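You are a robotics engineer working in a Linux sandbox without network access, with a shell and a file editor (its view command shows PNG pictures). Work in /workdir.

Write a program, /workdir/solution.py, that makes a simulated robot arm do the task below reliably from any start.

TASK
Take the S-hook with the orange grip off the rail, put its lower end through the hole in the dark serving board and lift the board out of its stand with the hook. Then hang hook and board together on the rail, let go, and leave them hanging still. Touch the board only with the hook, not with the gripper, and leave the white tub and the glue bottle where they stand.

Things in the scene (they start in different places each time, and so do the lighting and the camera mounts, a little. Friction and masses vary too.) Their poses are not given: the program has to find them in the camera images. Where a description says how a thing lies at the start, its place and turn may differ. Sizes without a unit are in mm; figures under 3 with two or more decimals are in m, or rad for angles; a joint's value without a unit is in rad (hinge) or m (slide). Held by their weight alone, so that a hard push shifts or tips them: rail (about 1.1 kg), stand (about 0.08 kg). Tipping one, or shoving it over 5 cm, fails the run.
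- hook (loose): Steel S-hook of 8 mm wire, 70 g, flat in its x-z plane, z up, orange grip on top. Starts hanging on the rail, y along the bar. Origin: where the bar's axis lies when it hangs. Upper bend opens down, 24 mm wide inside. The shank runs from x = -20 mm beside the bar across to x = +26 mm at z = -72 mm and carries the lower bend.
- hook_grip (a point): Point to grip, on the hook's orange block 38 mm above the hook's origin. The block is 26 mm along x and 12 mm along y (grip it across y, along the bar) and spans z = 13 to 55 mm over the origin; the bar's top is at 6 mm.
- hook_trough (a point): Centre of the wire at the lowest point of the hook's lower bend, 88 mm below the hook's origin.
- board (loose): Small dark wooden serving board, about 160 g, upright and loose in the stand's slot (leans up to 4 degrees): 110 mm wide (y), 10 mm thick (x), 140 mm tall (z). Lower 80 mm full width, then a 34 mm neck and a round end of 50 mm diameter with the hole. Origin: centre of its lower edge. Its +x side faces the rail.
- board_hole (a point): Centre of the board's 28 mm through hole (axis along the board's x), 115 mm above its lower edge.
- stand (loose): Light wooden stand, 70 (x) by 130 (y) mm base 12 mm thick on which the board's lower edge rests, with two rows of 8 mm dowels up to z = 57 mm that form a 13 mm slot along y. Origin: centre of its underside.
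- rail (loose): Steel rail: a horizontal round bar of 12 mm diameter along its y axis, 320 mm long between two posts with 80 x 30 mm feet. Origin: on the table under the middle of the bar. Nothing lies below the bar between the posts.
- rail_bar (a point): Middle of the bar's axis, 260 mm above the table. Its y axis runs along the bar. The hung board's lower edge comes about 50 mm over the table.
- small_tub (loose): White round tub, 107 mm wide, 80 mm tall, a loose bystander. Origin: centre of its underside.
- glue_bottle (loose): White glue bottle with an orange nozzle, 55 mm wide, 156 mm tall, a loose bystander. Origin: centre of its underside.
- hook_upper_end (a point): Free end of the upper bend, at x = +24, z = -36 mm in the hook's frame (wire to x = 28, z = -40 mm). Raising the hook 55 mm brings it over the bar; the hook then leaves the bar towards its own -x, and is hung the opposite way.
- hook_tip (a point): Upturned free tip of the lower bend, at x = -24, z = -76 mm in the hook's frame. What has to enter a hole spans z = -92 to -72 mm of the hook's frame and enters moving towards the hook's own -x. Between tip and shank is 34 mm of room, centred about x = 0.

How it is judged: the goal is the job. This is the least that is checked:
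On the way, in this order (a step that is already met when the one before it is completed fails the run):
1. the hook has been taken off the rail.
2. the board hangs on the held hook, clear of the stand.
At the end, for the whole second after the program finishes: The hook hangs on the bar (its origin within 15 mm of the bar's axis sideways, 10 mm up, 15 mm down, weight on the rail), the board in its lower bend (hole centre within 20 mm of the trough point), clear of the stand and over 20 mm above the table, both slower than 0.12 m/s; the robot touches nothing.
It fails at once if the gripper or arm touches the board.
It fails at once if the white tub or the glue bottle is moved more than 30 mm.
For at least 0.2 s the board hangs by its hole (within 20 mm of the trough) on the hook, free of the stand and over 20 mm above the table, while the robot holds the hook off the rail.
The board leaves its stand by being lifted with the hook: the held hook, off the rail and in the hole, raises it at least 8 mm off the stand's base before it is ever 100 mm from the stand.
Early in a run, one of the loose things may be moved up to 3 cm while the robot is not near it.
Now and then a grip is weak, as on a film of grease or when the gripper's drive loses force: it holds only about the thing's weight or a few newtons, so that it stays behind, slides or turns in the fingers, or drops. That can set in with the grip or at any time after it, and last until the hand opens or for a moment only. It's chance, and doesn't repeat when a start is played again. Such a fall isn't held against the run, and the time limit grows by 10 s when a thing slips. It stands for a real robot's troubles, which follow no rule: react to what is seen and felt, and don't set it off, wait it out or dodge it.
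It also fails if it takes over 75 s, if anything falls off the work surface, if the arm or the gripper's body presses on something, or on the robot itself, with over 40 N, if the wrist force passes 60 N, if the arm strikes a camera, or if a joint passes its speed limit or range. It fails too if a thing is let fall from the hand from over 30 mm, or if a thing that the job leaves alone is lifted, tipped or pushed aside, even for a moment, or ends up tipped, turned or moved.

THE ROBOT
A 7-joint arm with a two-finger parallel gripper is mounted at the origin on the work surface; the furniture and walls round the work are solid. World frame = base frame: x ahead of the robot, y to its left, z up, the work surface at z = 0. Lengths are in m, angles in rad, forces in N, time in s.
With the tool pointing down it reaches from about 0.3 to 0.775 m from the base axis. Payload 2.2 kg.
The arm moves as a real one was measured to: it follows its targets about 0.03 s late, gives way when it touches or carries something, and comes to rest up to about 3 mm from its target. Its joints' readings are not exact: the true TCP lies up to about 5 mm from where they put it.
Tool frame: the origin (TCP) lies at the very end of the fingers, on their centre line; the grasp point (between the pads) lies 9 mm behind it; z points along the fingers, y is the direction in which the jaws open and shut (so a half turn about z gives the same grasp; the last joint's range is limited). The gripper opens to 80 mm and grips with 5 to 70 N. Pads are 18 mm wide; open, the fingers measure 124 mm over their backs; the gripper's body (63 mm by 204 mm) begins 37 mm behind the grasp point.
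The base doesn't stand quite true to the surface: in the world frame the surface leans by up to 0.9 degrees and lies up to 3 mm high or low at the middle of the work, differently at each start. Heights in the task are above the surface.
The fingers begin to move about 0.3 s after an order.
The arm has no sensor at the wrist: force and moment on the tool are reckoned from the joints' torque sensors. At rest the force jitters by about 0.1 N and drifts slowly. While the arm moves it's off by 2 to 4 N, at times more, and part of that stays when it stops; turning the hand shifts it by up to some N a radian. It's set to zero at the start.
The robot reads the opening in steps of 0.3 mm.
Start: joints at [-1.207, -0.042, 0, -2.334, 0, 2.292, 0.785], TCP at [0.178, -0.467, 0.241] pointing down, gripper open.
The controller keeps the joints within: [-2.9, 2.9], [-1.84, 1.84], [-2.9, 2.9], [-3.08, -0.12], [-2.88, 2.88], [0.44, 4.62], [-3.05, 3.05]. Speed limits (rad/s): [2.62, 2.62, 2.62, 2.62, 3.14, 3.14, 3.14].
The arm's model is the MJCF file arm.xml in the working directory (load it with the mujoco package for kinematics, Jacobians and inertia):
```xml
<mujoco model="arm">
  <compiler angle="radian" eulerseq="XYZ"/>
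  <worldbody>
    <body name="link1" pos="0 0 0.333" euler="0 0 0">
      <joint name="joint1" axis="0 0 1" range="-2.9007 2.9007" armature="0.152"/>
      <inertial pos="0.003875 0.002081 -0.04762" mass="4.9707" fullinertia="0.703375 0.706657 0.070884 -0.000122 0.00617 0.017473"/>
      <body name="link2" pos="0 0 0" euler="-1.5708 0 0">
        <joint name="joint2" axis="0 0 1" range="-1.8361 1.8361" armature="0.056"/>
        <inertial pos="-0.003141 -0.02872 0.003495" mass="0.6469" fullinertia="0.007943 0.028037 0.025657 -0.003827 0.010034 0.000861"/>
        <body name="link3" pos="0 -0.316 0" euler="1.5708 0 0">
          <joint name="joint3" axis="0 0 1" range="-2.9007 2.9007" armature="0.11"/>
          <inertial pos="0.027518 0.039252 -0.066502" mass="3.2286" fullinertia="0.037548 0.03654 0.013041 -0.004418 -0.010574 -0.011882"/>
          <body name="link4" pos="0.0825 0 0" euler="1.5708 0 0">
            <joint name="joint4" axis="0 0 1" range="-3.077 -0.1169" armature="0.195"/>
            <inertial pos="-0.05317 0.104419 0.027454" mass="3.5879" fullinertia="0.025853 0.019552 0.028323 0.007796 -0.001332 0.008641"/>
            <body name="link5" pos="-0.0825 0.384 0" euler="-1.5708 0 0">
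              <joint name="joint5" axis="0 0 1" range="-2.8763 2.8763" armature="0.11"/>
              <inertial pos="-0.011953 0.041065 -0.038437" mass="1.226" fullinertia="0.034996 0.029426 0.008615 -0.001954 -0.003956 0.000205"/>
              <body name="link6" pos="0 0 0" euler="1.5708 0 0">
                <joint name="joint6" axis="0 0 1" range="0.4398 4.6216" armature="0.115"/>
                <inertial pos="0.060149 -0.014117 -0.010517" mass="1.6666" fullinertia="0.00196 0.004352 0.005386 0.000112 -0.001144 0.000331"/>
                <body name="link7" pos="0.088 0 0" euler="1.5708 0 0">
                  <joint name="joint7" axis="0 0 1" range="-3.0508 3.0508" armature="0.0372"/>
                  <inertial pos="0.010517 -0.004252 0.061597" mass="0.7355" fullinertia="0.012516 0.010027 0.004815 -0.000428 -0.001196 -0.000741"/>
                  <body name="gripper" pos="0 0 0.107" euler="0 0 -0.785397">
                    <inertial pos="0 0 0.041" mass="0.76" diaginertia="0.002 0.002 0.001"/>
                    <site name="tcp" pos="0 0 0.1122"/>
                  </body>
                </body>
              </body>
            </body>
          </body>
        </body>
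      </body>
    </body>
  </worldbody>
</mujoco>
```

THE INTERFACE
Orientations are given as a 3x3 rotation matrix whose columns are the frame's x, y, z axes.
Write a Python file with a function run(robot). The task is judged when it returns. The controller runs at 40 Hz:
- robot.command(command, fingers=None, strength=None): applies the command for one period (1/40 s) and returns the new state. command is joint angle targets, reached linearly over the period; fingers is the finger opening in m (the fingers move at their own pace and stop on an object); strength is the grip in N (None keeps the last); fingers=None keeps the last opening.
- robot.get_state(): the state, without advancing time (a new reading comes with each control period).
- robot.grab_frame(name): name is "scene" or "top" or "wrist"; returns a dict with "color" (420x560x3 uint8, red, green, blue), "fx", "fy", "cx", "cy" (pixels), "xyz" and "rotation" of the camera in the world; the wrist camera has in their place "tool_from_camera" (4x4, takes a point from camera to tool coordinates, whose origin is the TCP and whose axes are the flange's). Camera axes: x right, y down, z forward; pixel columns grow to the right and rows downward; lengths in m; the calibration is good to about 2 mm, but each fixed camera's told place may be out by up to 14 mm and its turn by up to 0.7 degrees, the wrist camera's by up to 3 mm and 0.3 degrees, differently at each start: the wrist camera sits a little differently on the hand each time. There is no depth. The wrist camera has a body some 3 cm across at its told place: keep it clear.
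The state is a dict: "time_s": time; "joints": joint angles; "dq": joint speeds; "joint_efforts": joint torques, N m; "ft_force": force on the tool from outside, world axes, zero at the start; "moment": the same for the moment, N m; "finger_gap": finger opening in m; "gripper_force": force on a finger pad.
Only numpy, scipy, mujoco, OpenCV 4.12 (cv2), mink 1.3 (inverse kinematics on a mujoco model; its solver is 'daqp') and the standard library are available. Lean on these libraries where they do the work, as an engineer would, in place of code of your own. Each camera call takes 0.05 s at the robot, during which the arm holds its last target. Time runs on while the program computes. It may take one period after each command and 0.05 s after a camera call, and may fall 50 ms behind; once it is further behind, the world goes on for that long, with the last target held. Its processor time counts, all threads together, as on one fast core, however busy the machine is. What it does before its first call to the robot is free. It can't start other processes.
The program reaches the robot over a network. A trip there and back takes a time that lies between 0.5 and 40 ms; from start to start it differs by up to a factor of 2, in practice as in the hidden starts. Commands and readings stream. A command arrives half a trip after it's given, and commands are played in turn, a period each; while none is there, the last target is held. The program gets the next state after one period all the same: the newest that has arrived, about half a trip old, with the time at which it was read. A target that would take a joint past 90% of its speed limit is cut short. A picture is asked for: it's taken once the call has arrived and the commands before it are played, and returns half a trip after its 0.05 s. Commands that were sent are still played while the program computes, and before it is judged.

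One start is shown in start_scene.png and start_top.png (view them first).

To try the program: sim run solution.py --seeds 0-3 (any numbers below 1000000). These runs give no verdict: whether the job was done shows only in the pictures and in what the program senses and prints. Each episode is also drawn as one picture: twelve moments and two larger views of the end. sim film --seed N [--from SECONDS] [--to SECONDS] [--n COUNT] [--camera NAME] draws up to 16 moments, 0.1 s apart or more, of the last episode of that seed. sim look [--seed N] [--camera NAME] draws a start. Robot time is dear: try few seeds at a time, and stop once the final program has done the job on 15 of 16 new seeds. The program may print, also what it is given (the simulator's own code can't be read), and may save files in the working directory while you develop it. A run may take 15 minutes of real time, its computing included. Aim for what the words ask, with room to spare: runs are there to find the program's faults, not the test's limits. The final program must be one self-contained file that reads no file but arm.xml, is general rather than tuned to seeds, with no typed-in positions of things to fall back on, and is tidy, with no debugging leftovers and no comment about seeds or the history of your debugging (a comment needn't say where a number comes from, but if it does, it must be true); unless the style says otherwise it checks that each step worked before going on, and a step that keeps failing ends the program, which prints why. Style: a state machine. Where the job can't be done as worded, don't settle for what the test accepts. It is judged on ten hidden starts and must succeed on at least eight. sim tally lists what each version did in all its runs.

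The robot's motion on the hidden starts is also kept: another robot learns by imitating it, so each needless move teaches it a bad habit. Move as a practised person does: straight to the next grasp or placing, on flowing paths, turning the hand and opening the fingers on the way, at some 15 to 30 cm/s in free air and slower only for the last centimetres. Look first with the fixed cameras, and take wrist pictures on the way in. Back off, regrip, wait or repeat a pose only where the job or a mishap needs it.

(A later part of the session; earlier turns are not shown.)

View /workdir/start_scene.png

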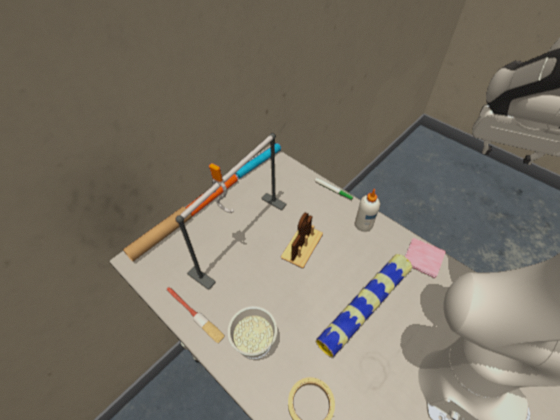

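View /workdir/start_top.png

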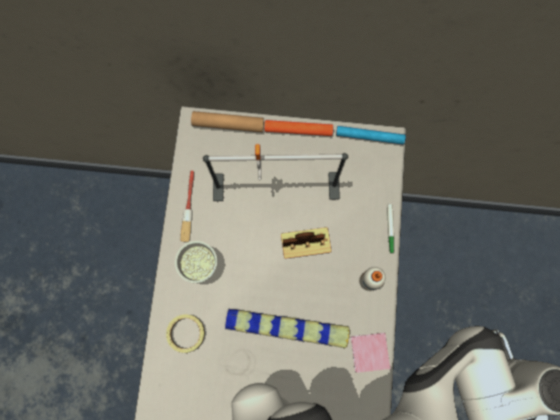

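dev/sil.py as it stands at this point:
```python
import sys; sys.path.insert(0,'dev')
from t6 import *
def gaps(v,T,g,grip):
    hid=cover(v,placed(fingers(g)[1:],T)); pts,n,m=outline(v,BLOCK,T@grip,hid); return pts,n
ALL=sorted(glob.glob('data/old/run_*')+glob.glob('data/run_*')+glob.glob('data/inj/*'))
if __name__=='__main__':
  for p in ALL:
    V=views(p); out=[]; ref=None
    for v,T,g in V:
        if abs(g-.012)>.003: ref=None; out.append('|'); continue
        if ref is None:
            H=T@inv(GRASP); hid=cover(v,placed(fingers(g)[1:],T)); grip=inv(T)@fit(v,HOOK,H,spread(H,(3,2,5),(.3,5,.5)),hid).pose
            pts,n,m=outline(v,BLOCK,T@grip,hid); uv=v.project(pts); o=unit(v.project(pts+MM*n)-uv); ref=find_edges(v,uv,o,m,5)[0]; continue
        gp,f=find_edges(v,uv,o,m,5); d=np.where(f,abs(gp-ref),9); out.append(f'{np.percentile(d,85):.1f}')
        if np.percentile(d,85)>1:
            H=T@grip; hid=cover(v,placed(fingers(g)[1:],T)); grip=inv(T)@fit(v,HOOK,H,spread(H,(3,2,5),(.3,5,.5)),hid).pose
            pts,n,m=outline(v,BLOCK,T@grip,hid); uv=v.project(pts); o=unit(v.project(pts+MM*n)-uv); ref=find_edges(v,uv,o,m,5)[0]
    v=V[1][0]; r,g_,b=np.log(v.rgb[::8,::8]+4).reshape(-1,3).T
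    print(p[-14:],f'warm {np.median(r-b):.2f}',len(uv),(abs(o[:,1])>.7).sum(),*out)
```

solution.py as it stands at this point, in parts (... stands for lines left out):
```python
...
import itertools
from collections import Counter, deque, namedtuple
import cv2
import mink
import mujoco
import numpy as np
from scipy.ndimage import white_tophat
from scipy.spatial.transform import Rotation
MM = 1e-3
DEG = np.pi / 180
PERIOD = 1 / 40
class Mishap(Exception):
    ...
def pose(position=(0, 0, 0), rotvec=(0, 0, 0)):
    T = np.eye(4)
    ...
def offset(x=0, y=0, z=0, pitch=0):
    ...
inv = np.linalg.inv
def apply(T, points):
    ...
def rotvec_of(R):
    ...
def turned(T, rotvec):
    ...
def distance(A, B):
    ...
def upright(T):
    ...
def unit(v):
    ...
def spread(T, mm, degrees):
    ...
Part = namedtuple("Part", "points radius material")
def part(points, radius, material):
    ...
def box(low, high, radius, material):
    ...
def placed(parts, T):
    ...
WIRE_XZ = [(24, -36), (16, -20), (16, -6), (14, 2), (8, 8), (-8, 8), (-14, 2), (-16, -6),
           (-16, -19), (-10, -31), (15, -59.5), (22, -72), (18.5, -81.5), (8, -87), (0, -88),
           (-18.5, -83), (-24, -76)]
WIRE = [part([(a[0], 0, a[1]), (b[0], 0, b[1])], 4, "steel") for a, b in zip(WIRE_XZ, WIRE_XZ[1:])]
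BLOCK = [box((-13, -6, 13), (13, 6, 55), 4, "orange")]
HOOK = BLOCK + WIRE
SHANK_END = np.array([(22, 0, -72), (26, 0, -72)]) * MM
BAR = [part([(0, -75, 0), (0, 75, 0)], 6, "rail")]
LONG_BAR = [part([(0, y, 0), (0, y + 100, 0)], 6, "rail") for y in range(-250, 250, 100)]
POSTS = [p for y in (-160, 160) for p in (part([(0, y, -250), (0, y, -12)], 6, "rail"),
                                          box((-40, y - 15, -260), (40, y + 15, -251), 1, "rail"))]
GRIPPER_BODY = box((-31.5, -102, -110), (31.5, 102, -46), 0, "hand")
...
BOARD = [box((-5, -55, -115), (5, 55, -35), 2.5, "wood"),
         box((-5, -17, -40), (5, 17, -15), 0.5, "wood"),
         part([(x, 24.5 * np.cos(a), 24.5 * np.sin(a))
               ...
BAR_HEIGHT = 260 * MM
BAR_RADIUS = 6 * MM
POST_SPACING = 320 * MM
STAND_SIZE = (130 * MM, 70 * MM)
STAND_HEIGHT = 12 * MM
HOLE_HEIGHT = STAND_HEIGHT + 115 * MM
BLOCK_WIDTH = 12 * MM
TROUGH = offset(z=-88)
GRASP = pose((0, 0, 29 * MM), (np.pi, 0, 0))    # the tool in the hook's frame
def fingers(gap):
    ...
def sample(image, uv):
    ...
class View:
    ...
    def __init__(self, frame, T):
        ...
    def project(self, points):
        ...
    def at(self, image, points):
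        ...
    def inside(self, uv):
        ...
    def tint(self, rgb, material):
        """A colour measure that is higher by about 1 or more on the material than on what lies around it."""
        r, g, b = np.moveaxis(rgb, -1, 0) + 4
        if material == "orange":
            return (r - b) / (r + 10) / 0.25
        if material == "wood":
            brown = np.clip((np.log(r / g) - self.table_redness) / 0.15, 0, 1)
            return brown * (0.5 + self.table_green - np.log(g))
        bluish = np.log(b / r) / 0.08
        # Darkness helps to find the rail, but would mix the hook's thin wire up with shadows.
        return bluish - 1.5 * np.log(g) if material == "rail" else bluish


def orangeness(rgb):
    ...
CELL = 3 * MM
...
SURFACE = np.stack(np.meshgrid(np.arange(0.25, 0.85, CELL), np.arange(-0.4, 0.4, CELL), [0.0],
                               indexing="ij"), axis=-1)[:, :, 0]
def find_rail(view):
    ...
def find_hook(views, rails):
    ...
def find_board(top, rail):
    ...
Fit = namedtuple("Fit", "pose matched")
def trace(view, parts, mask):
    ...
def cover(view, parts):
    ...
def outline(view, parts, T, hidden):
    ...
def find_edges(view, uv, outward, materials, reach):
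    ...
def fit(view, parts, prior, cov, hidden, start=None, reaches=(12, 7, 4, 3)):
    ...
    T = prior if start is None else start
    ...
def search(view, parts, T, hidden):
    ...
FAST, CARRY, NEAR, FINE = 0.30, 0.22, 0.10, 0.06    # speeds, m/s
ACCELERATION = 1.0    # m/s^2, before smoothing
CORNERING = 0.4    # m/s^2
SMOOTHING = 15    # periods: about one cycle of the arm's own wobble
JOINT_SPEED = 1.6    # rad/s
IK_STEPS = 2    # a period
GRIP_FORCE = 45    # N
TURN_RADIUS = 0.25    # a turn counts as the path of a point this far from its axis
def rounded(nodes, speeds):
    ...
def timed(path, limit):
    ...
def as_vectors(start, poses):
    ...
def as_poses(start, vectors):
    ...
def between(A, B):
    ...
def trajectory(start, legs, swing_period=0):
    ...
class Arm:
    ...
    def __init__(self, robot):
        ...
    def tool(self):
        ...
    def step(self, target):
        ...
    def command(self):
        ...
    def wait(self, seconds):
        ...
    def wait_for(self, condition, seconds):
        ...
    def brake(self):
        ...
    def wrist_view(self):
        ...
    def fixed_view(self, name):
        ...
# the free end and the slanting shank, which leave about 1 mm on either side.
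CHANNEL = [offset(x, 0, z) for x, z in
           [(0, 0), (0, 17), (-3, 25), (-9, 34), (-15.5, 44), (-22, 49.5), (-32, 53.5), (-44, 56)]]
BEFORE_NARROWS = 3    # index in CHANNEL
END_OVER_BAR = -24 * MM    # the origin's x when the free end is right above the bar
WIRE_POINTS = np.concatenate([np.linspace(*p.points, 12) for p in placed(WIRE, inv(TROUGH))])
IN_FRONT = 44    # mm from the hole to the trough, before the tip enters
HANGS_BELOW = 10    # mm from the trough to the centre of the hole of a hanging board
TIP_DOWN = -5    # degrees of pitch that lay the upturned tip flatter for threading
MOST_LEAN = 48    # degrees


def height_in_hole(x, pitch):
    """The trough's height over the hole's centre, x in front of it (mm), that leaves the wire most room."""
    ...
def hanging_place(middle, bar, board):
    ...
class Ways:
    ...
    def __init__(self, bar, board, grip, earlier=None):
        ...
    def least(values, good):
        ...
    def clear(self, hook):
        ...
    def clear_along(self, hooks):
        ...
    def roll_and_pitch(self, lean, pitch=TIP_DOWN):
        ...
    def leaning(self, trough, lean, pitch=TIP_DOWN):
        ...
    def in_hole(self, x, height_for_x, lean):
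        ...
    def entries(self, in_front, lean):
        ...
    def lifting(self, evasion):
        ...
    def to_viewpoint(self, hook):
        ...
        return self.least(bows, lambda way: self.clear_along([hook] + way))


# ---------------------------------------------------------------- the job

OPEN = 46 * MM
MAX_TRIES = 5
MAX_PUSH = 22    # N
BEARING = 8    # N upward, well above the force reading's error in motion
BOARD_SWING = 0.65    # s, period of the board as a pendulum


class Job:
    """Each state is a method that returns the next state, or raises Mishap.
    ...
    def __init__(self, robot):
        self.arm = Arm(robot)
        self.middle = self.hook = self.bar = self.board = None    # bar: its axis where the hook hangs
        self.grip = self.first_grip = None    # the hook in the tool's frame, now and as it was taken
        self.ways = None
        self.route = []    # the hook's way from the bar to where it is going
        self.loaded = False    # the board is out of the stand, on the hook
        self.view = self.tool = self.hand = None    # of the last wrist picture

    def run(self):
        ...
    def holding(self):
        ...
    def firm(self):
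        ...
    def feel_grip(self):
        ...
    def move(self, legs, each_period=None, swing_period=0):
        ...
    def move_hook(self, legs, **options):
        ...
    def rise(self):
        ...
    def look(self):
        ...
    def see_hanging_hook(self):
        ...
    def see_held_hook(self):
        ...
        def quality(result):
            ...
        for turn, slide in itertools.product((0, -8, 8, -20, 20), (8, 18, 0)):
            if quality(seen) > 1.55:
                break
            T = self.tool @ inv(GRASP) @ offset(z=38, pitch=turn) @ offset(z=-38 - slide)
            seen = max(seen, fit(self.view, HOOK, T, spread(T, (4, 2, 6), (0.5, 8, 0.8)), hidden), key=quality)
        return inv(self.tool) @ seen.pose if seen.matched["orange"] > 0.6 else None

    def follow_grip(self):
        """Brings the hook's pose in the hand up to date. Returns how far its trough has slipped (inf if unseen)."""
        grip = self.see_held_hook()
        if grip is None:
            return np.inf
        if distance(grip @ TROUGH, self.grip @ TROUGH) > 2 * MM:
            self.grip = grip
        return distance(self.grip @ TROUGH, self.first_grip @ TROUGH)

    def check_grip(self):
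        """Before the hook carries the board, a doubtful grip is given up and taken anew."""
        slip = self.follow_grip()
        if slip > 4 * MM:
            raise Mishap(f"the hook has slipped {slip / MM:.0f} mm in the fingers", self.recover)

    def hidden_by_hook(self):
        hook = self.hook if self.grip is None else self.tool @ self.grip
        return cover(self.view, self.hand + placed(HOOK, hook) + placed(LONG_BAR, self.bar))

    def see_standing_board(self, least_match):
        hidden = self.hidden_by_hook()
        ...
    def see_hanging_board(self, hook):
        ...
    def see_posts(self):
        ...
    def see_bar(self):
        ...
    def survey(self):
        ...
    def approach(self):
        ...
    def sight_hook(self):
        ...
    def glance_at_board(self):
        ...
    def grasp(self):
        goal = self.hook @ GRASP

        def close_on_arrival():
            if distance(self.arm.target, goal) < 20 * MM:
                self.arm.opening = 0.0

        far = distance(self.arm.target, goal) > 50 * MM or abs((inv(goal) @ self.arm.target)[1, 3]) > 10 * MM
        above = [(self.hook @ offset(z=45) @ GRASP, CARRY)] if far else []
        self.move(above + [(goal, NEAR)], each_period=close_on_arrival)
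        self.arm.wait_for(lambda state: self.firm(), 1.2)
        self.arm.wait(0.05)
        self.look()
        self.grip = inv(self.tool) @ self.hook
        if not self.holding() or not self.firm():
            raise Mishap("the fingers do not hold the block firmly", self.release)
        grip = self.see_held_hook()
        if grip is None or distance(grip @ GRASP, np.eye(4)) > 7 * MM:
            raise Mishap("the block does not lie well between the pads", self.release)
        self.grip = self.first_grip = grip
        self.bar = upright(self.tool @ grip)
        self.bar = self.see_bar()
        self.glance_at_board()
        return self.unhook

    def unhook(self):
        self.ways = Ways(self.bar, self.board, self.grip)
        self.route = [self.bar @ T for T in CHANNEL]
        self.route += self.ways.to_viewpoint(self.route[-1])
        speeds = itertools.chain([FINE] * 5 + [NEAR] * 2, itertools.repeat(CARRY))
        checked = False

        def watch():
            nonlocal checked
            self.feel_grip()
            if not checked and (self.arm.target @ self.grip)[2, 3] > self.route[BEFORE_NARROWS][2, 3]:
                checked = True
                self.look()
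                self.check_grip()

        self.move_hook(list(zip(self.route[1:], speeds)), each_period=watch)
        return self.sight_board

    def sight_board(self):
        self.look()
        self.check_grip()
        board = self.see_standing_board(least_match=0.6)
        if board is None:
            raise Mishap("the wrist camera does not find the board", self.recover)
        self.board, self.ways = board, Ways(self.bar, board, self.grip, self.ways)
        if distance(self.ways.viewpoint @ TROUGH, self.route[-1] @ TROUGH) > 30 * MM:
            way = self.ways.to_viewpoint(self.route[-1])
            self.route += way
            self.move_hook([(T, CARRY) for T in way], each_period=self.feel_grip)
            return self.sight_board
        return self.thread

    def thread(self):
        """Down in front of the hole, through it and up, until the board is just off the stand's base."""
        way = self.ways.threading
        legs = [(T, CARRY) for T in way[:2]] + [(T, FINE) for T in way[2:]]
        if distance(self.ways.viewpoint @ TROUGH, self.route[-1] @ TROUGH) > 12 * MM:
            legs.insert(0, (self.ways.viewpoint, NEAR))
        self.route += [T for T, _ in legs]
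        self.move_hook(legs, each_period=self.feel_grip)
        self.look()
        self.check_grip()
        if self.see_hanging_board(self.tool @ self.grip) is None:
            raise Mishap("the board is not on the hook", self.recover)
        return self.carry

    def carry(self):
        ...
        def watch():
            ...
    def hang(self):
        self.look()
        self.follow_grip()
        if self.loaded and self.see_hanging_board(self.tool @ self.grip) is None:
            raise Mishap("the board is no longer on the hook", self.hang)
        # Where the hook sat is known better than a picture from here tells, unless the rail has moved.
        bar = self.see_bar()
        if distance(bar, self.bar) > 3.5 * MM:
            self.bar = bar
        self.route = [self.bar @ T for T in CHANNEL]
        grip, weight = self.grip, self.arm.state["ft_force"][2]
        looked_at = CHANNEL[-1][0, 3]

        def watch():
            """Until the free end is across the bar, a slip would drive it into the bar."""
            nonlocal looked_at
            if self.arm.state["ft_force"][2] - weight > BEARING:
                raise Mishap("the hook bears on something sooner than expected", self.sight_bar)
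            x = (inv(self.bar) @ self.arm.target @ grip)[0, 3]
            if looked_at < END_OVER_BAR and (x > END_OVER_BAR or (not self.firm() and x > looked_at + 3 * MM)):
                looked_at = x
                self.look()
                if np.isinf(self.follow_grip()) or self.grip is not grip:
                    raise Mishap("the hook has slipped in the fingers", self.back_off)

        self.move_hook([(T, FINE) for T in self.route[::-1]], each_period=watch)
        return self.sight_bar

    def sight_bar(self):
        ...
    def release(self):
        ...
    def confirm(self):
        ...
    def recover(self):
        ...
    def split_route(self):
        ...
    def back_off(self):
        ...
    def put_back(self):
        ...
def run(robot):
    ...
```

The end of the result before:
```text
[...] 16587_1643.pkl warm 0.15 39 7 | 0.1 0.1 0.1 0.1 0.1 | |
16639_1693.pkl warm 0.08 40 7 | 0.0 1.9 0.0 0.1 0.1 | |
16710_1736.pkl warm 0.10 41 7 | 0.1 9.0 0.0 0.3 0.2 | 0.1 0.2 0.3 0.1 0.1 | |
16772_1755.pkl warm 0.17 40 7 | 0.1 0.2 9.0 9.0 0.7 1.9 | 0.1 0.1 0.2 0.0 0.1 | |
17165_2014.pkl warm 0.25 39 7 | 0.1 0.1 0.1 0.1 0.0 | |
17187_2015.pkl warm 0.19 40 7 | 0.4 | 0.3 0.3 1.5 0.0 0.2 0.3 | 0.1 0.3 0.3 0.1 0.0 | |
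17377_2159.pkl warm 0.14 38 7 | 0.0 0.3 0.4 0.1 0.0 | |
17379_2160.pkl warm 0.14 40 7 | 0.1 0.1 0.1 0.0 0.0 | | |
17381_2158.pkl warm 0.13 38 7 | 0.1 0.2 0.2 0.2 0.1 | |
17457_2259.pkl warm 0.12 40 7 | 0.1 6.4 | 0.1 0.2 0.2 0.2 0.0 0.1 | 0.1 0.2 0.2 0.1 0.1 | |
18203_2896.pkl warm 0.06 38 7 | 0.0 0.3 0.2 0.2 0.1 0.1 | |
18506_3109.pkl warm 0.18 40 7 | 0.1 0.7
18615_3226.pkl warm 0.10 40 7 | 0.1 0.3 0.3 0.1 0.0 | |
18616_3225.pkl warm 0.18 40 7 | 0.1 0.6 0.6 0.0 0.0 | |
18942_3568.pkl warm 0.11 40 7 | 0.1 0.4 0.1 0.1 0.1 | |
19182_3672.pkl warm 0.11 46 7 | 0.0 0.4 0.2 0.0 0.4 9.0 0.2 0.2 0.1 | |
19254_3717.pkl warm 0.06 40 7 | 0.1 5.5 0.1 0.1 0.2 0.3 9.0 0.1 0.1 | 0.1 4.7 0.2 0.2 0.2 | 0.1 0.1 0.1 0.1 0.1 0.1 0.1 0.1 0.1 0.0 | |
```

```bash
cd /workdir && cat > dev/cue.py <<'E'
import sys; sys.path.insert(0,'dev')
from sil import *
from multiprocessing import Pool
t0=View.tint
def job(x,bar):
    j=Job.__new__(Job); j.view,j.tool,g=x; j.hand=placed(fingers(g),j.tool); j.bar=bar; return j
def stretches(V):
    out=[]; ref=None
    for x in V:
        v,T,g=x
        if abs(g-.012)>.003: ref=None; continue
        if ref is not None:
            gp,f=find_edges(v,uv,o,m,5)
            if np.percentile(np.where(f,abs(gp-ref),9),85)<1: out[-1].append(x); continue
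            break_=True
            out.append(None); ref=None; skip=True; continue
        if out and out[-1] is None and not prev_open(V,x): continue
        H=T@inv(GRASP); hid=cover(v,placed(fingers(g)[1:],T)); pts,n,m=outline(v,BLOCK,fit(v,HOOK,H,spread(H,(3,2,5),(.3,5,.5)),hid).pose,hid); uv=v.project(pts); o=unit(v.project(pts+MM*n)-uv); ref=find_edges(v,uv,o,m,5)[0]; out.append([x])
    return [s for s in out if s and len(s)>=5]
def prev_open(V,x):
    k=[i for i,y in enumerate(V) if y is x][0]; return abs(V[k-1][2]-.012)>.003
def one(a):
    p,mode=a
    def tint(self,rgb,m):
        t=t0(self,rgb,m)
        if m!='steel': return t
        warm=np.median(np.log((self.rgb[::16,::16,0]+4)/(self.rgb[::16,::16,2]+4)))
        k=mode if mode!='ad' else 1.5*(warm<.09)
        return t-k*np.log(rgb[...,1]+4)
    res=[]
    for s in stretches(views(p)):
        View.tint=tint; bar=upright(s[0][1]@inv(GRASP)); G=[]
        for x in s:
            j=job(x,bar); j.grip=inv(GRASP); G.append(j.see_held_hook())
        g=inv(GRASP)@offset(z=0); L=np.array([loc(inv(GRASP),g_) for g_ in G]); med=np.median(L,0); g=inv(GRASP)@pose(med[:3]*MM,med[3:]*DEG)
        e0=[distance(a@TROUGH,g@TROUGH)*1e3 for a in G]; e1=[]
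        for x in s:
            for turn,slide in ((0,-7),(4,0),(-4,0),(3,-5)):
                j=job(x,bar); j.grip=g@offset(z=38,pitch=turn)@offset(z=-38-slide); r=j.see_held_hook(); e1.append(99 if r is None else distance(r@TROUGH,g@TROUGH)*1e3)
        res.append((p[-14:-9],e0,e1)); View.tint=t0
    return res
if __name__=='__main__':
  with Pool(4) as P:
    for mode in eval(sys.argv[1]):
        R=sum(P.map(one,[(p,mode) for p in ALL]),[]); e0=np.concatenate([r[1] for r in R]); e1=np.concatenate([r[2] for r in R])
        print(mode,'first',np.array([r[1][0] for r in R]).round(1),'\n   nominal >2:',(e0>2).sum(),'/',len(e0),'perturbed >2.5:',(e1>2.5).sum(),'/',len(e1),[(r[0],int((np.array(r[2])>2.5).sum())) for r in R if max(r[2])>2.5])
E
python dev/cue.py "[0,.6,1.5,'ad']"
```

```text
0 first [0.6 0.6 0.2 1.1 0.3 0.3 0.4 0.2 0.5 0.1 0.2 0.  0.2 0.3 0.1 0.3 0.5 0.7 0.3 0.2 0.3 0.1 0.3 0.4 0.2] 
   nominal >2: 0 / 158 perturbed >2.5: 21 / 632 [('16118', 1), ('16772', 2), ('18203', 2), ('18615', 2), ('18942', 2), ('19182', 3), ('19254', 9)]
0.6 first [0.6 0.6 0.2 1.1 0.3 0.3 0.4 0.2 0.5 0.1 0.2 0.  0.2 0.3 0.1 0.3 0.6 0.7 0.3 0.2 0.6 0.2 0.3 0.4 0.1] 
   nominal >2: 0 / 158 perturbed >2.5: 24 / 632 [('16171', 1), ('16772', 2), ('17381', 1), ('17457', 1), ('18203', 3), ('18615', 3), ('18942', 2), ('19182', 3), ('19254', 8)]
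1.5 first [0.4 0.5 0.2 1.2 0.3 0.3 0.5 0.2 0.5 0.2 0.2 0.  0.2 0.3 0.1 0.4 0.6 0.7 0.2 0.2 0.6 0.1 0.3 0.4 0.1] 
   nominal >2: 1 / 158 perturbed >2.5: 27 / 632 [('16171', 2), ('16587', 3), ('16772', 1), ('17457', 1), ('18203', 3), ('18615', 3), ('18942', 2), ('19182', 3), ('19254', 9)]
ad first [0.6 0.6 0.2 1.1 0.3 0.3 0.4 0.2 0.5 0.1 0.2 0.  0.2 0.3 0.1 0.3 0.5 0.7 0.3 0.2 0.3 0.1 0.3 0.4 0.1] 
   nominal >2: 1 / 158 perturbed >2.5: 22 / 632 [('16118', 1), ('16772', 2), ('18203', 3), ('18615', 2), ('18942', 2), ('19182', 3), ('19254', 9)]
```

```bash
cd /workdir && cat > /tmp/r.py <<'E'
import sys; sys.path.insert(0,'dev')
from cue import *
V=views('data/run_19254_3717.pkl')
for k in (0,.6,1.5):
    View.tint=lambda self,rgb,m: t0(self,rgb,m)-(k*np.log(rgb[...,1]+4) if m=='steel' else 0)
    print('k',k)
    for first,later in ((1,(2,3,4,6,8,10)),(12,(13,14,15,17)),(19,(20,21,22))):
        bar=upright(V[first][1]@inv(GRASP)); j=job(V[first],bar); j.grip=inv(GRASP); g=j.see_held_hook(); o=[]
        for i in later:
            j=job(V[i],bar); j.grip=g; r=j.see_held_hook(); o.append(loc(g@TROUGH,r@TROUGH)[[0,2,4]])
        print('  ',loc(inv(GRASP)@TROUGH,g@TROUGH)[[0,2,4]],'|',*o)
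E
python /tmp/r.py
```

```text
k 0
   [-0.5 -0.8 -0.5] | [ 0.5 -1.7 -0.8] [ 1.1 -2.8  0.4] [ 2.4 -3.1 -0.3] [ 1.4 -5.2 -0.4] [ 8.9 -6.  -6.6] [ 9.5 -6.3 -7. ]
   [1.6 1.7 0.2] | [ 0.3  0.  -0.2] [-4.2 -3.4  2.2] [-4.  -2.1  2.4] [-2.7 -1.1  2. ]
   [-1.1 -0.5  0.1] | [-0.1 -0.2  0. ] [-1.   0.5  0.6] [-0.1  0.4  0.2]
k 0.6
   [-0.5 -0.7 -0.6] | [-0.1  0.5  0.2] [ 2.5 -3.2 -0.4] [ 2.3 -2.9 -0.2] [ 2.3 -3.1 -0.2] [ 9.8 -3.9 -6.4] [ 9.8 -3.7 -6.4]
   [1.7 2.  0.2] | [-0.3 -0.1  0.1] [-4.1 -5.   1.7] [-3.5 -2.8  1.9] [-3.1 -2.6  1.8]
   [-1.4  0.   0.4] | [0.1 0.4 0.1] [0.1 0.4 0. ] [0.2 0.7 0.1]
k 1.5
   [-0.5 -0.7 -0.6] | [-0.   0.6  0.2] [ 2.6 -3.  -0.4] [ 2.3 -2.9 -0.2] [ 1.5 -3.5  0. ] [ 9.  -6.8 -6.9] [ 9.8 -3.6 -6.4]
   [1.7 2.  0.2] | [ 0.   0.1 -0. ] [-4.  -5.3  1.5] [-3.7 -4.7  1.5] [-3.4 -4.4  1.4]
   [-1.4  0.   0.4] | [0.  0.4 0.1] [0.1 0.4 0. ] [0.1 0.5 0. ]
```

```bash
cd /workdir && python - <<'E'
s=open('/workdir/solution.py').read()
def rep(a,b,n=1):
    global s
    assert s.count(a)==n,(a,s.count(a)); s=s.replace(a,b)
rep('''        bluish = np.log(b / r) / 0.08
        # Darkness helps to find the rail, but would mix the hook's thin wire up with shadows.
        return bluish - 1.5 * np.log(g) if material == "rail" else bluish
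''','''        # Steel is bluer and darker than the table. Darkness counts for less with the hook's thin wire,
        # which is easily mixed up with shadows.
        return np.log(b / r) / 0.08 - (1.5 if material == "rail" else 0.6) * np.log(g)
''')
a=s.index('    def follow_grip(self):'); b=s.index('    def hidden_by_hook')
s=s[:a]+'''    def mark_block(self):
        """Notes where the block's edges lie in the picture. They stay there as long as the grip holds."""
        points, normals, materials = outline(self.view, BLOCK, self.tool @ self.grip, cover(self.view, self.hand[1:]))
        uv = self.view.project(points)
        outward = unit(self.view.project(points + MM * normals) - uv)
        gap, found = find_edges(self.view, uv, outward, materials, 5)
        self.marks = (uv + gap[:, None] * outward)[found], outward[found], materials[found]

    def follow_grip(self):
        """Brings the hook's pose in the hand up to date. Returns how far its trough has slipped, inf if unseen."""
        gap, found = find_edges(self.view, *self.marks, 5)
        if np.mean(found & (abs(gap) < 1)) > 0.85:
            return 0
        grip = self.see_held_hook()
        if grip is None:
            return np.inf
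        before, self.grip = self.grip, grip
        return distance(grip @ TROUGH, before @ TROUGH)

    def check_grip(self):
        """Before the hook carries the board, a doubtful grip is given up and taken anew."""
        slip = self.follow_grip()
        if slip > MOST_SLIP:
            raise Mishap(f"the hook has slipped {slip / MM:.0f} mm in the fingers", self.recover)

    def guard(self, due):
        """For each period of a move: checks the grip by feel, and once by sight, when due(the hook's pose)."""
        looked = False

        def watch():
            nonlocal looked
            self.feel_grip()
            if not looked and due(self.arm.target @ self.grip):
                looked = True
                self.look()
                self.check_grip()

        return watch

'''+s[b:]
rep('''        self.grip = self.first_grip = None    # the hook in the tool's frame, now and as it was taken
''','''        self.grip = None    # the hook in the tool's frame
        self.marks = None    # the held block's edges in the wrist picture
''')
rep('''        self.grip = self.first_grip = grip
''','''        self.grip = grip
        self.mark_block()
''')
a=s.index('        checked = False\n'); b=s.index('        return self.sight_board\n\n    def sight_board')
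s=s[:a]+'''        self.move_hook(list(zip(self.route[1:], speeds)),
                       each_period=self.guard(lambda hook: hook[2, 3] > self.route[BEFORE_NARROWS][2, 3]))
'''+s[b:]
rep('''        self.move_hook(legs, each_period=self.feel_grip)
''','''        self.move_hook(legs, each_period=self.guard(lambda hook: distance(hook @ TROUGH, self.board) < BEFORE_HOLE))
''')
rep('''HANGS_BELOW = 10 ''','''BEFORE_HOLE = 40 * MM    # the same, at the last moment at which the tip can stop short of the board
HANGS_BELOW = 10 ''')
rep('''MAX_PUSH = 22 ''','''MOST_SLIP = 2.5 * MM
MAX_PUSH = 22 ''')
rep('''        self.follow_grip()
        if self.loaded and self.see_hanging_board''','''        if np.isinf(self.follow_grip()):
            raise Mishap("the wrist camera does not find the hook in the hand", self.hang)
        self.mark_block()
        if self.loaded and self.see_hanging_board''')
rep('''if np.isinf(self.follow_grip()) or self.grip is not grip:''','''if self.follow_grip() > MOST_SLIP:''')
rep('''        grip = self.see_held_hook()
        if grip is not None and distance(self.tool @ grip, self.see_bar()) > 20 * MM:
''','''        self.follow_grip()
        if distance(self.tool @ self.grip, self.see_bar()) > 20 * MM:
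''')
open('/workdir/solution.py','w').write(s)
E
awk 'length>120{print FNR": "length}' solution.py; sed -n '/^class Job/,$p' solution.py
```

```text
class Job:
    """Each state is a method that returns the next state, or raises Mishap.

    survey > approach > sight_hook > grasp > unhook > sight_board > thread > carry > hang > sight_bar
    > release > confirm. After a slip, the bare hook is hung up and gripped anew (recover > put_back >
    ... > release > sight_hook); with the board on it, its new place in the hand is measured and used.
    """

    def __init__(self, robot):
        self.arm = Arm(robot)
        self.middle = self.hook = self.bar = self.board = None    # bar: its axis where the hook hangs
        self.grip = None    # the hook in the tool's frame
        self.marks = None    # the held block's edges in the wrist picture
        self.ways = None
        self.route = []    # the hook's way from the bar to where it is going
        self.loaded = False    # the board is out of the stand, on the hook
        self.view = self.tool = self.hand = None    # of the last wrist picture

    def run(self):
        state, failures = self.survey, Counter()
        while state:
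            try:
                state = state()
            except Mishap as mishap:
                reason, remedy = mishap.args
                failures[state] += 1
                print(f"{self.arm.state['time_s']:.1f} s, {state.__name__}: {reason}")
                if remedy is None or failures[state] >= MAX_TRIES:
                    print(f"Stopped, the job is not done: {reason}")
                    return
                self.arm.brake()
                state = remedy
        print(f"{self.arm.state['time_s']:.1f} s: hook and board hang still on the rail")

    # ------------------------------------------------------------ moving and feeling

    def holding(self):
        return self.grip is not None and abs(self.arm.state["finger_gap"] - BLOCK_WIDTH) < 3 * MM

    def firm(self):
        return self.arm.state["gripper_force"] > 0.9 * GRIP_FORCE

    def feel_grip(self):
        if not self.firm():
            raise Mishap("the grip has lost its force", self.recover)

    def move(self, legs, each_period=None, swing_period=0):
        force = self.arm.state["ft_force"]
        for target in trajectory(self.arm.target, legs, swing_period):
            self.arm.step(target)
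            if np.linalg.norm(self.arm.state["ft_force"] - force) > MAX_PUSH:
                raise Mishap("the hand pushes against something", self.recover)
            if self.grip is not None and not self.holding():
                raise Mishap("the hook has slid out of the fingers", self.recover)
            if each_period:
                each_period()

    def move_hook(self, legs, **options):
        self.move([(hook @ inv(self.grip), speed) for hook, speed in legs], **options)

    def rise(self):
        """The leg, if one is needed, that lifts the empty hand clear of the hook and the rail."""
        lack = self.bar[2, 3] + 75 * MM - self.arm.target[2, 3]
        near = distance(self.arm.target, self.middle) < 0.35
        return [(pose((0, 0, lack + 15 * MM)) @ self.arm.target, CARRY)] if near and lack > 0 else []

    # ------------------------------------------------------------ seeing

    def look(self):
        self.view, self.tool = self.arm.wrist_view()
        self.hand = placed(fingers(self.arm.state["finger_gap"]), self.tool)

    def see_hanging_hook(self):
        hidden = cover(self.view, self.hand)
        cov = spread(self.bar, (20, 20, 4), (3, 8, 4))
        found = search(self.view, BLOCK, self.bar, hidden)
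        found = fit(self.view, BLOCK, found, cov, hidden, reaches=(12, 6)).pose
        seen = fit(self.view, HOOK + BAR, self.bar, cov, hidden, found)
        return seen.pose if seen.matched["orange"] > 0.7 and seen.matched["rail"] > 0.3 else None

    def see_held_hook(self):
        """The hook's pose in the hand. The pads let it slide and turn only in its own plane."""
        expected = self.tool @ self.grip
        hidden = cover(self.view, self.hand[1:])    # only the finger on the camera's side hides it
        # A small turn shows only at the far end of the shank, unless the bar crosses the picture there.
        bar = cover(self.view, placed(LONG_BAR, self.bar))
        crossed = self.view.at(bar, apply(expected, SHANK_END)).any()
        if crossed:
            hidden |= bar

        def quality(result):
            return result.matched["level"] + result.matched["orange"]

        cov = spread(expected, (3, 2, 5), (0.3, 0.1 if crossed else 5, 0.5))
        close, wide = (fit(self.view, HOOK, expected, cov, hidden, reaches=r) for r in ((3, 3), (12, 7, 4, 3)))
        seen = wide if quality(wide) > quality(close) + 0.05 else close
        for turn, slide in itertools.product((0, -8, 8, -20, 20), (8, 18, 0)):
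            if quality(seen) > 1.55:
                break
            T = self.tool @ inv(GRASP) @ offset(z=38, pitch=turn) @ offset(z=-38 - slide)
            seen = max(seen, fit(self.view, HOOK, T, spread(T, (4, 2, 6), (0.5, 8, 0.8)), hidden), key=quality)
        return inv(self.tool) @ seen.pose if seen.matched["orange"] > 0.6 else None

    def mark_block(self):
        """Notes where the block's edges lie in the picture. They stay there as long as the grip holds."""
        points, normals, materials = outline(self.view, BLOCK, self.tool @ self.grip, cover(self.view, self.hand[1:]))
        uv = self.view.project(points)
        outward = unit(self.view.project(points + MM * normals) - uv)
        gap, found = find_edges(self.view, uv, outward, materials, 5)
        self.marks = (uv + gap[:, None] * outward)[found], outward[found], materials[found]

    def follow_grip(self):
        """Brings the hook's pose in the hand up to date. Returns how far its trough has slipped, inf if unseen."""
        gap, found = find_edges(self.view, *self.marks, 5)
        if np.mean(found & (abs(gap) < 1)) > 0.85:
            return 0
        grip = self.see_held_hook()
        if grip is None:
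            return np.inf
        before, self.grip = self.grip, grip
        return distance(grip @ TROUGH, before @ TROUGH)

    def check_grip(self):
        """Before the hook carries the board, a doubtful grip is given up and taken anew."""
        slip = self.follow_grip()
        if slip > MOST_SLIP:
            raise Mishap(f"the hook has slipped {slip / MM:.0f} mm in the fingers", self.recover)

    def guard(self, due):
        """For each period of a move: checks the grip by feel, and once by sight, when due(the hook's pose)."""
        looked = False

        def watch():
            nonlocal looked
            self.feel_grip()
            if not looked and due(self.arm.target @ self.grip):
                looked = True
                self.look()
                self.check_grip()

        return watch

    def hidden_by_hook(self):
        hook = self.hook if self.grip is None else self.tool @ self.grip
        return cover(self.view, self.hand + placed(HOOK, hook) + placed(LONG_BAR, self.bar))

    def see_standing_board(self, least_match):
        hidden = self.hidden_by_hook()
        found = search(self.view, BOARD, self.board, hidden)
        prior = pose((0, 0, HOLE_HEIGHT - found[2, 3])) @ upright(found)
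        seen = fit(self.view, BOARD, prior, spread(prior, (20, 20, 4), (2, 2, 6)), hidden, found, (16, 10, 6, 3, 3))
        return seen.pose if seen.matched["wood"] > least_match else None

    def see_hanging_board(self, hook):
        """The board's pose if it hangs in the lower bend of a hook at that pose."""
        hidden = self.hidden_by_hook()
        prior = upright(hook @ TROUGH) @ offset(z=-HANGS_BELOW)
        cov = spread(prior, (4, 3, 4), (4, 8, 15))
        for twist in (0, 20, -20):
            seen = fit(self.view, BOARD, prior, cov, hidden, turned(prior, (0, 0, twist * DEG)), (20, 12, 6, 3, 3))
            if seen.matched["wood"] > 0.45 and distance(seen.pose, prior) < 12 * MM:
                return seen.pose
        return None

    def see_posts(self):
        """The bar's middle, from the posts and their feet."""
        hidden = self.hidden_by_hook()
        prior = self.bar @ pose((0, (inv(self.bar) @ self.middle)[1, 3], 0))
        found = search(self.view, POSTS, prior, hidden)
        seen = fit(self.view, POSTS, prior, spread(prior, (1.5, 30, 1.5), (0.6, 1, 0.5)), hidden, found)
        return seen.pose if seen.matched["rail"] > 0.6 else None

    def see_bar(self):
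        """The bar's pose as seen, or as it was known if the picture does not show it well."""
        hidden = cover(self.view, self.hand + placed(HOOK, self.tool @ self.grip))
        cov = spread(self.bar, (15, 0.1, 0.5), (0.3, 0.1, 2))
        for reaches in ((10, 5, 3), (60, 25, 10, 5, 3)):
            seen = fit(self.view, BAR, self.bar, cov, hidden, reaches=reaches)
            if seen.matched["rail"] > 0.4:
                return upright(seen.pose)
        return self.bar

    # ------------------------------------------------------------ states

    def survey(self):
        top, scene = self.arm.fixed_view("top"), self.arm.fixed_view("scene")
        rails = find_rail(top), find_rail(scene)
        middle, hook = find_hook((top, scene), rails)
        if self.board is None:
            self.board = find_board(top, rails[0])
        if hook is None or self.board is None:
            raise Mishap("the fixed cameras do not find the " + ("hook on the rail" if hook is None else "board"),
                         self.survey)
        self.middle, self.bar = middle, hook
        return self.approach

    def approach(self):
        """To a place just short of the hook, from which the wrist camera sees its side."""
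        self.arm.opening = OPEN
        viewpoint = self.bar @ offset(-18, -25, 65) @ GRASP
        legs = self.rise()
        if not legs:
            climb = (viewpoint - self.arm.target)[2, 3]
            legs = [(pose((0, 0, 0.4 * climb)) @ between(self.arm.target, viewpoint), FAST)]
        self.move(legs + [(viewpoint, FAST)])
        return self.sight_hook

    def sight_hook(self):
        self.look()
        self.hook = self.see_hanging_hook()
        if self.hook is None:
            raise Mishap("the wrist camera does not find the hook on the bar",
                         self.approach if self.rise() else self.survey)
        self.bar = upright(self.hook)
        if (middle := self.see_posts()) is not None:
            self.middle = middle
        self.glance_at_board()
        return self.grasp

    def glance_at_board(self):
        """Takes the board's pose from a picture made for something else, if it shows the board well."""
        if (board := self.see_standing_board(least_match=0.8)) is not None:
            self.board = board

    def grasp(self):
        goal = self.hook @ GRASP

        def close_on_arrival():
            if distance(self.arm.target, goal) < 20 * MM:
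                self.arm.opening = 0.0

        far = distance(self.arm.target, goal) > 50 * MM or abs((inv(goal) @ self.arm.target)[1, 3]) > 10 * MM
        above = [(self.hook @ offset(z=45) @ GRASP, CARRY)] if far else []
        self.move(above + [(goal, NEAR)], each_period=close_on_arrival)
        self.arm.wait_for(lambda state: self.firm(), 1.2)
        self.arm.wait(0.05)
        self.look()
        self.grip = inv(self.tool) @ self.hook
        if not self.holding() or not self.firm():
            raise Mishap("the fingers do not hold the block firmly", self.release)
        grip = self.see_held_hook()
        if grip is None or distance(grip @ GRASP, np.eye(4)) > 7 * MM:
            raise Mishap("the block does not lie well between the pads", self.release)
        self.grip = grip
        self.mark_block()
        self.bar = upright(self.tool @ grip)
        self.bar = self.see_bar()
        self.glance_at_board()
        return self.unhook

    def unhook(self):
        self.ways = Ways(self.bar, self.board, self.grip)
        self.route = [self.bar @ T for T in CHANNEL]
        self.route += self.ways.to_viewpoint(self.route[-1])
        speeds = itertools.chain([FINE] * 5 + [NEAR] * 2, itertools.repeat(CARRY))
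        self.move_hook(list(zip(self.route[1:], speeds)),
                       each_period=self.guard(lambda hook: hook[2, 3] > self.route[BEFORE_NARROWS][2, 3]))
        return self.sight_board

    def sight_board(self):
        self.look()
        self.check_grip()
        board = self.see_standing_board(least_match=0.6)
        if board is None:
            raise Mishap("the wrist camera does not find the board", self.recover)
        self.board, self.ways = board, Ways(self.bar, board, self.grip, self.ways)
        if distance(self.ways.viewpoint @ TROUGH, self.route[-1] @ TROUGH) > 30 * MM:
            way = self.ways.to_viewpoint(self.route[-1])
            self.route += way
            self.move_hook([(T, CARRY) for T in way], each_period=self.feel_grip)
            return self.sight_board
        return self.thread

    def thread(self):
        """Down in front of the hole, through it and up, until the board is just off the stand's base."""
        way = self.ways.threading
        legs = [(T, CARRY) for T in way[:2]] + [(T, FINE) for T in way[2:]]
        if distance(self.ways.viewpoint @ TROUGH, self.route[-1] @ TROUGH) > 12 * MM:
            legs.insert(0, (self.ways.viewpoint, NEAR))
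        self.route += [T for T, _ in legs]
        self.move_hook(legs, each_period=self.guard(lambda hook: distance(hook @ TROUGH, self.board) < BEFORE_HOLE))
        self.look()
        self.check_grip()
        if self.see_hanging_board(self.tool @ self.grip) is None:
            raise Mishap("the board is not on the hook", self.recover)
        return self.carry

    def carry(self):
        """Up out of the slot, then over to the bar."""
        self.bar = hanging_place(self.middle, self.bar, self.board)

        def watch():
            """The board can be set down again as long as it is well down between the dowels."""
            height = (inv(self.ways.hole) @ self.arm.target @ self.grip @ TROUGH)[2, 3]
            self.loaded |= height > (HANGS_BELOW + 30) * MM
            if not self.loaded:
                self.feel_grip()

        lift = [] if self.loaded else list(zip(self.ways.lift[1:], (NEAR, CARRY)))
        self.route += [T for T, _ in lift]
        if lift and self.ways.slanted:
            self.move_hook([(T, NEAR) for T in self.ways.lift], each_period=watch)
            lift = []
        self.move_hook(lift + [(self.bar @ CHANNEL[-1], CARRY)], each_period=watch, swing_period=BOARD_SWING)
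        return self.hang

    def hang(self):
        self.look()
        if np.isinf(self.follow_grip()):
            raise Mishap("the wrist camera does not find the hook in the hand", self.hang)
        self.mark_block()
        if self.loaded and self.see_hanging_board(self.tool @ self.grip) is None:
            raise Mishap("the board is no longer on the hook", self.hang)
        # Where the hook sat is known better than a picture from here tells, unless the rail has moved.
        bar = self.see_bar()
        if distance(bar, self.bar) > 3.5 * MM:
            self.bar = bar
        self.route = [self.bar @ T for T in CHANNEL]
        grip, weight = self.grip, self.arm.state["ft_force"][2]
        looked_at = CHANNEL[-1][0, 3]

        def watch():
            """Until the free end is across the bar, a slip would drive it into the bar."""
            nonlocal looked_at
            if self.arm.state["ft_force"][2] - weight > BEARING:
                raise Mishap("the hook bears on something sooner than expected", self.sight_bar)
            x = (inv(self.bar) @ self.arm.target @ grip)[0, 3]
            if looked_at < END_OVER_BAR and (x > END_OVER_BAR or (not self.firm() and x > looked_at + 3 * MM)):
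                looked_at = x
                self.look()
                if self.follow_grip() > MOST_SLIP:
                    raise Mishap("the hook has slipped in the fingers", self.back_off)

        self.move_hook([(T, FINE) for T in self.route[::-1]], each_period=watch)
        return self.sight_bar

    def sight_bar(self):
        self.look()
        self.follow_grip()
        if distance(self.tool @ self.grip, self.see_bar()) > 20 * MM:
            raise Mishap("the bar is not in the hook's upper bend", self.recover)
        return self.release

    def release(self):
        self.grip = None
        self.arm.opening = OPEN
        if not self.arm.wait_for(lambda state: state["finger_gap"] > (0.6 if self.loaded else 0.9) * OPEN, 1.5):
            raise Mishap("the fingers do not open", self.release)
        if not self.loaded:
            return self.sight_hook
        if legs := self.rise():
            self.move(legs)
        return self.confirm

    def confirm(self):
        before = None
        for _ in range(25):
            self.look()
            self.hook = self.see_hanging_hook()
            if self.hook is None:
                raise Mishap("the hook does not hang on the bar", None)
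            board = self.see_hanging_board(self.hook)
            if board is None:
                raise Mishap("the board does not hang on the hook", None)
            lower_edge = self.view.project(apply(board, BOARD[0].points))
            if before is not None and abs(lower_edge - before).max() < 5:
                return None
            before = lower_edge
            self.arm.wait(0.1)
        raise Mishap("the board keeps swinging", None)

    def recover(self):
        if not self.holding():
            return self.release
        if self.loaded:
            return self.back_off
        return self.put_back

    def split_route(self):
        """The route's points behind the held hook and ahead of it, each nearest first."""
        here = self.arm.target @ self.grip @ TROUGH
        points = [T @ TROUGH for T in self.route]
        k = np.argmin([distance(a, here) + distance(here, b) - distance(a, b) for a, b in zip(points, points[1:])])
        return self.route[k::-1], self.route[k + 1:]

    def back_off(self):
        """Back to where the hook is clear of the bar, without pushing it any further in."""
        if len(self.route) > len(CHANNEL):
            return self.carry
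        _, (*ahead, end) = self.split_route()
        hook = self.arm.target @ self.grip
        outward = [T for T in ahead if (T - hook)[:3, 3] @ self.bar[:3, 0] < MM]
        self.move_hook([(T, FINE) for T in outward + [end]])
        return self.hang

    def put_back(self):
        """Without the board, back along the route to hang the hook up and grip it anew."""
        self.look()
        self.follow_grip()
        behind, _ = self.split_route()
        if len(behind) < len(CHANNEL):
            self.move_hook([(T, FINE) for T in behind])
            return self.release
        self.move_hook([(T, FINE if distance(T @ TROUGH, self.board) < 45 * MM else CARRY)
                        for T in behind[:1 - len(CHANNEL)]])
        return self.hang


def run(robot):
    Job(robot).run()
```

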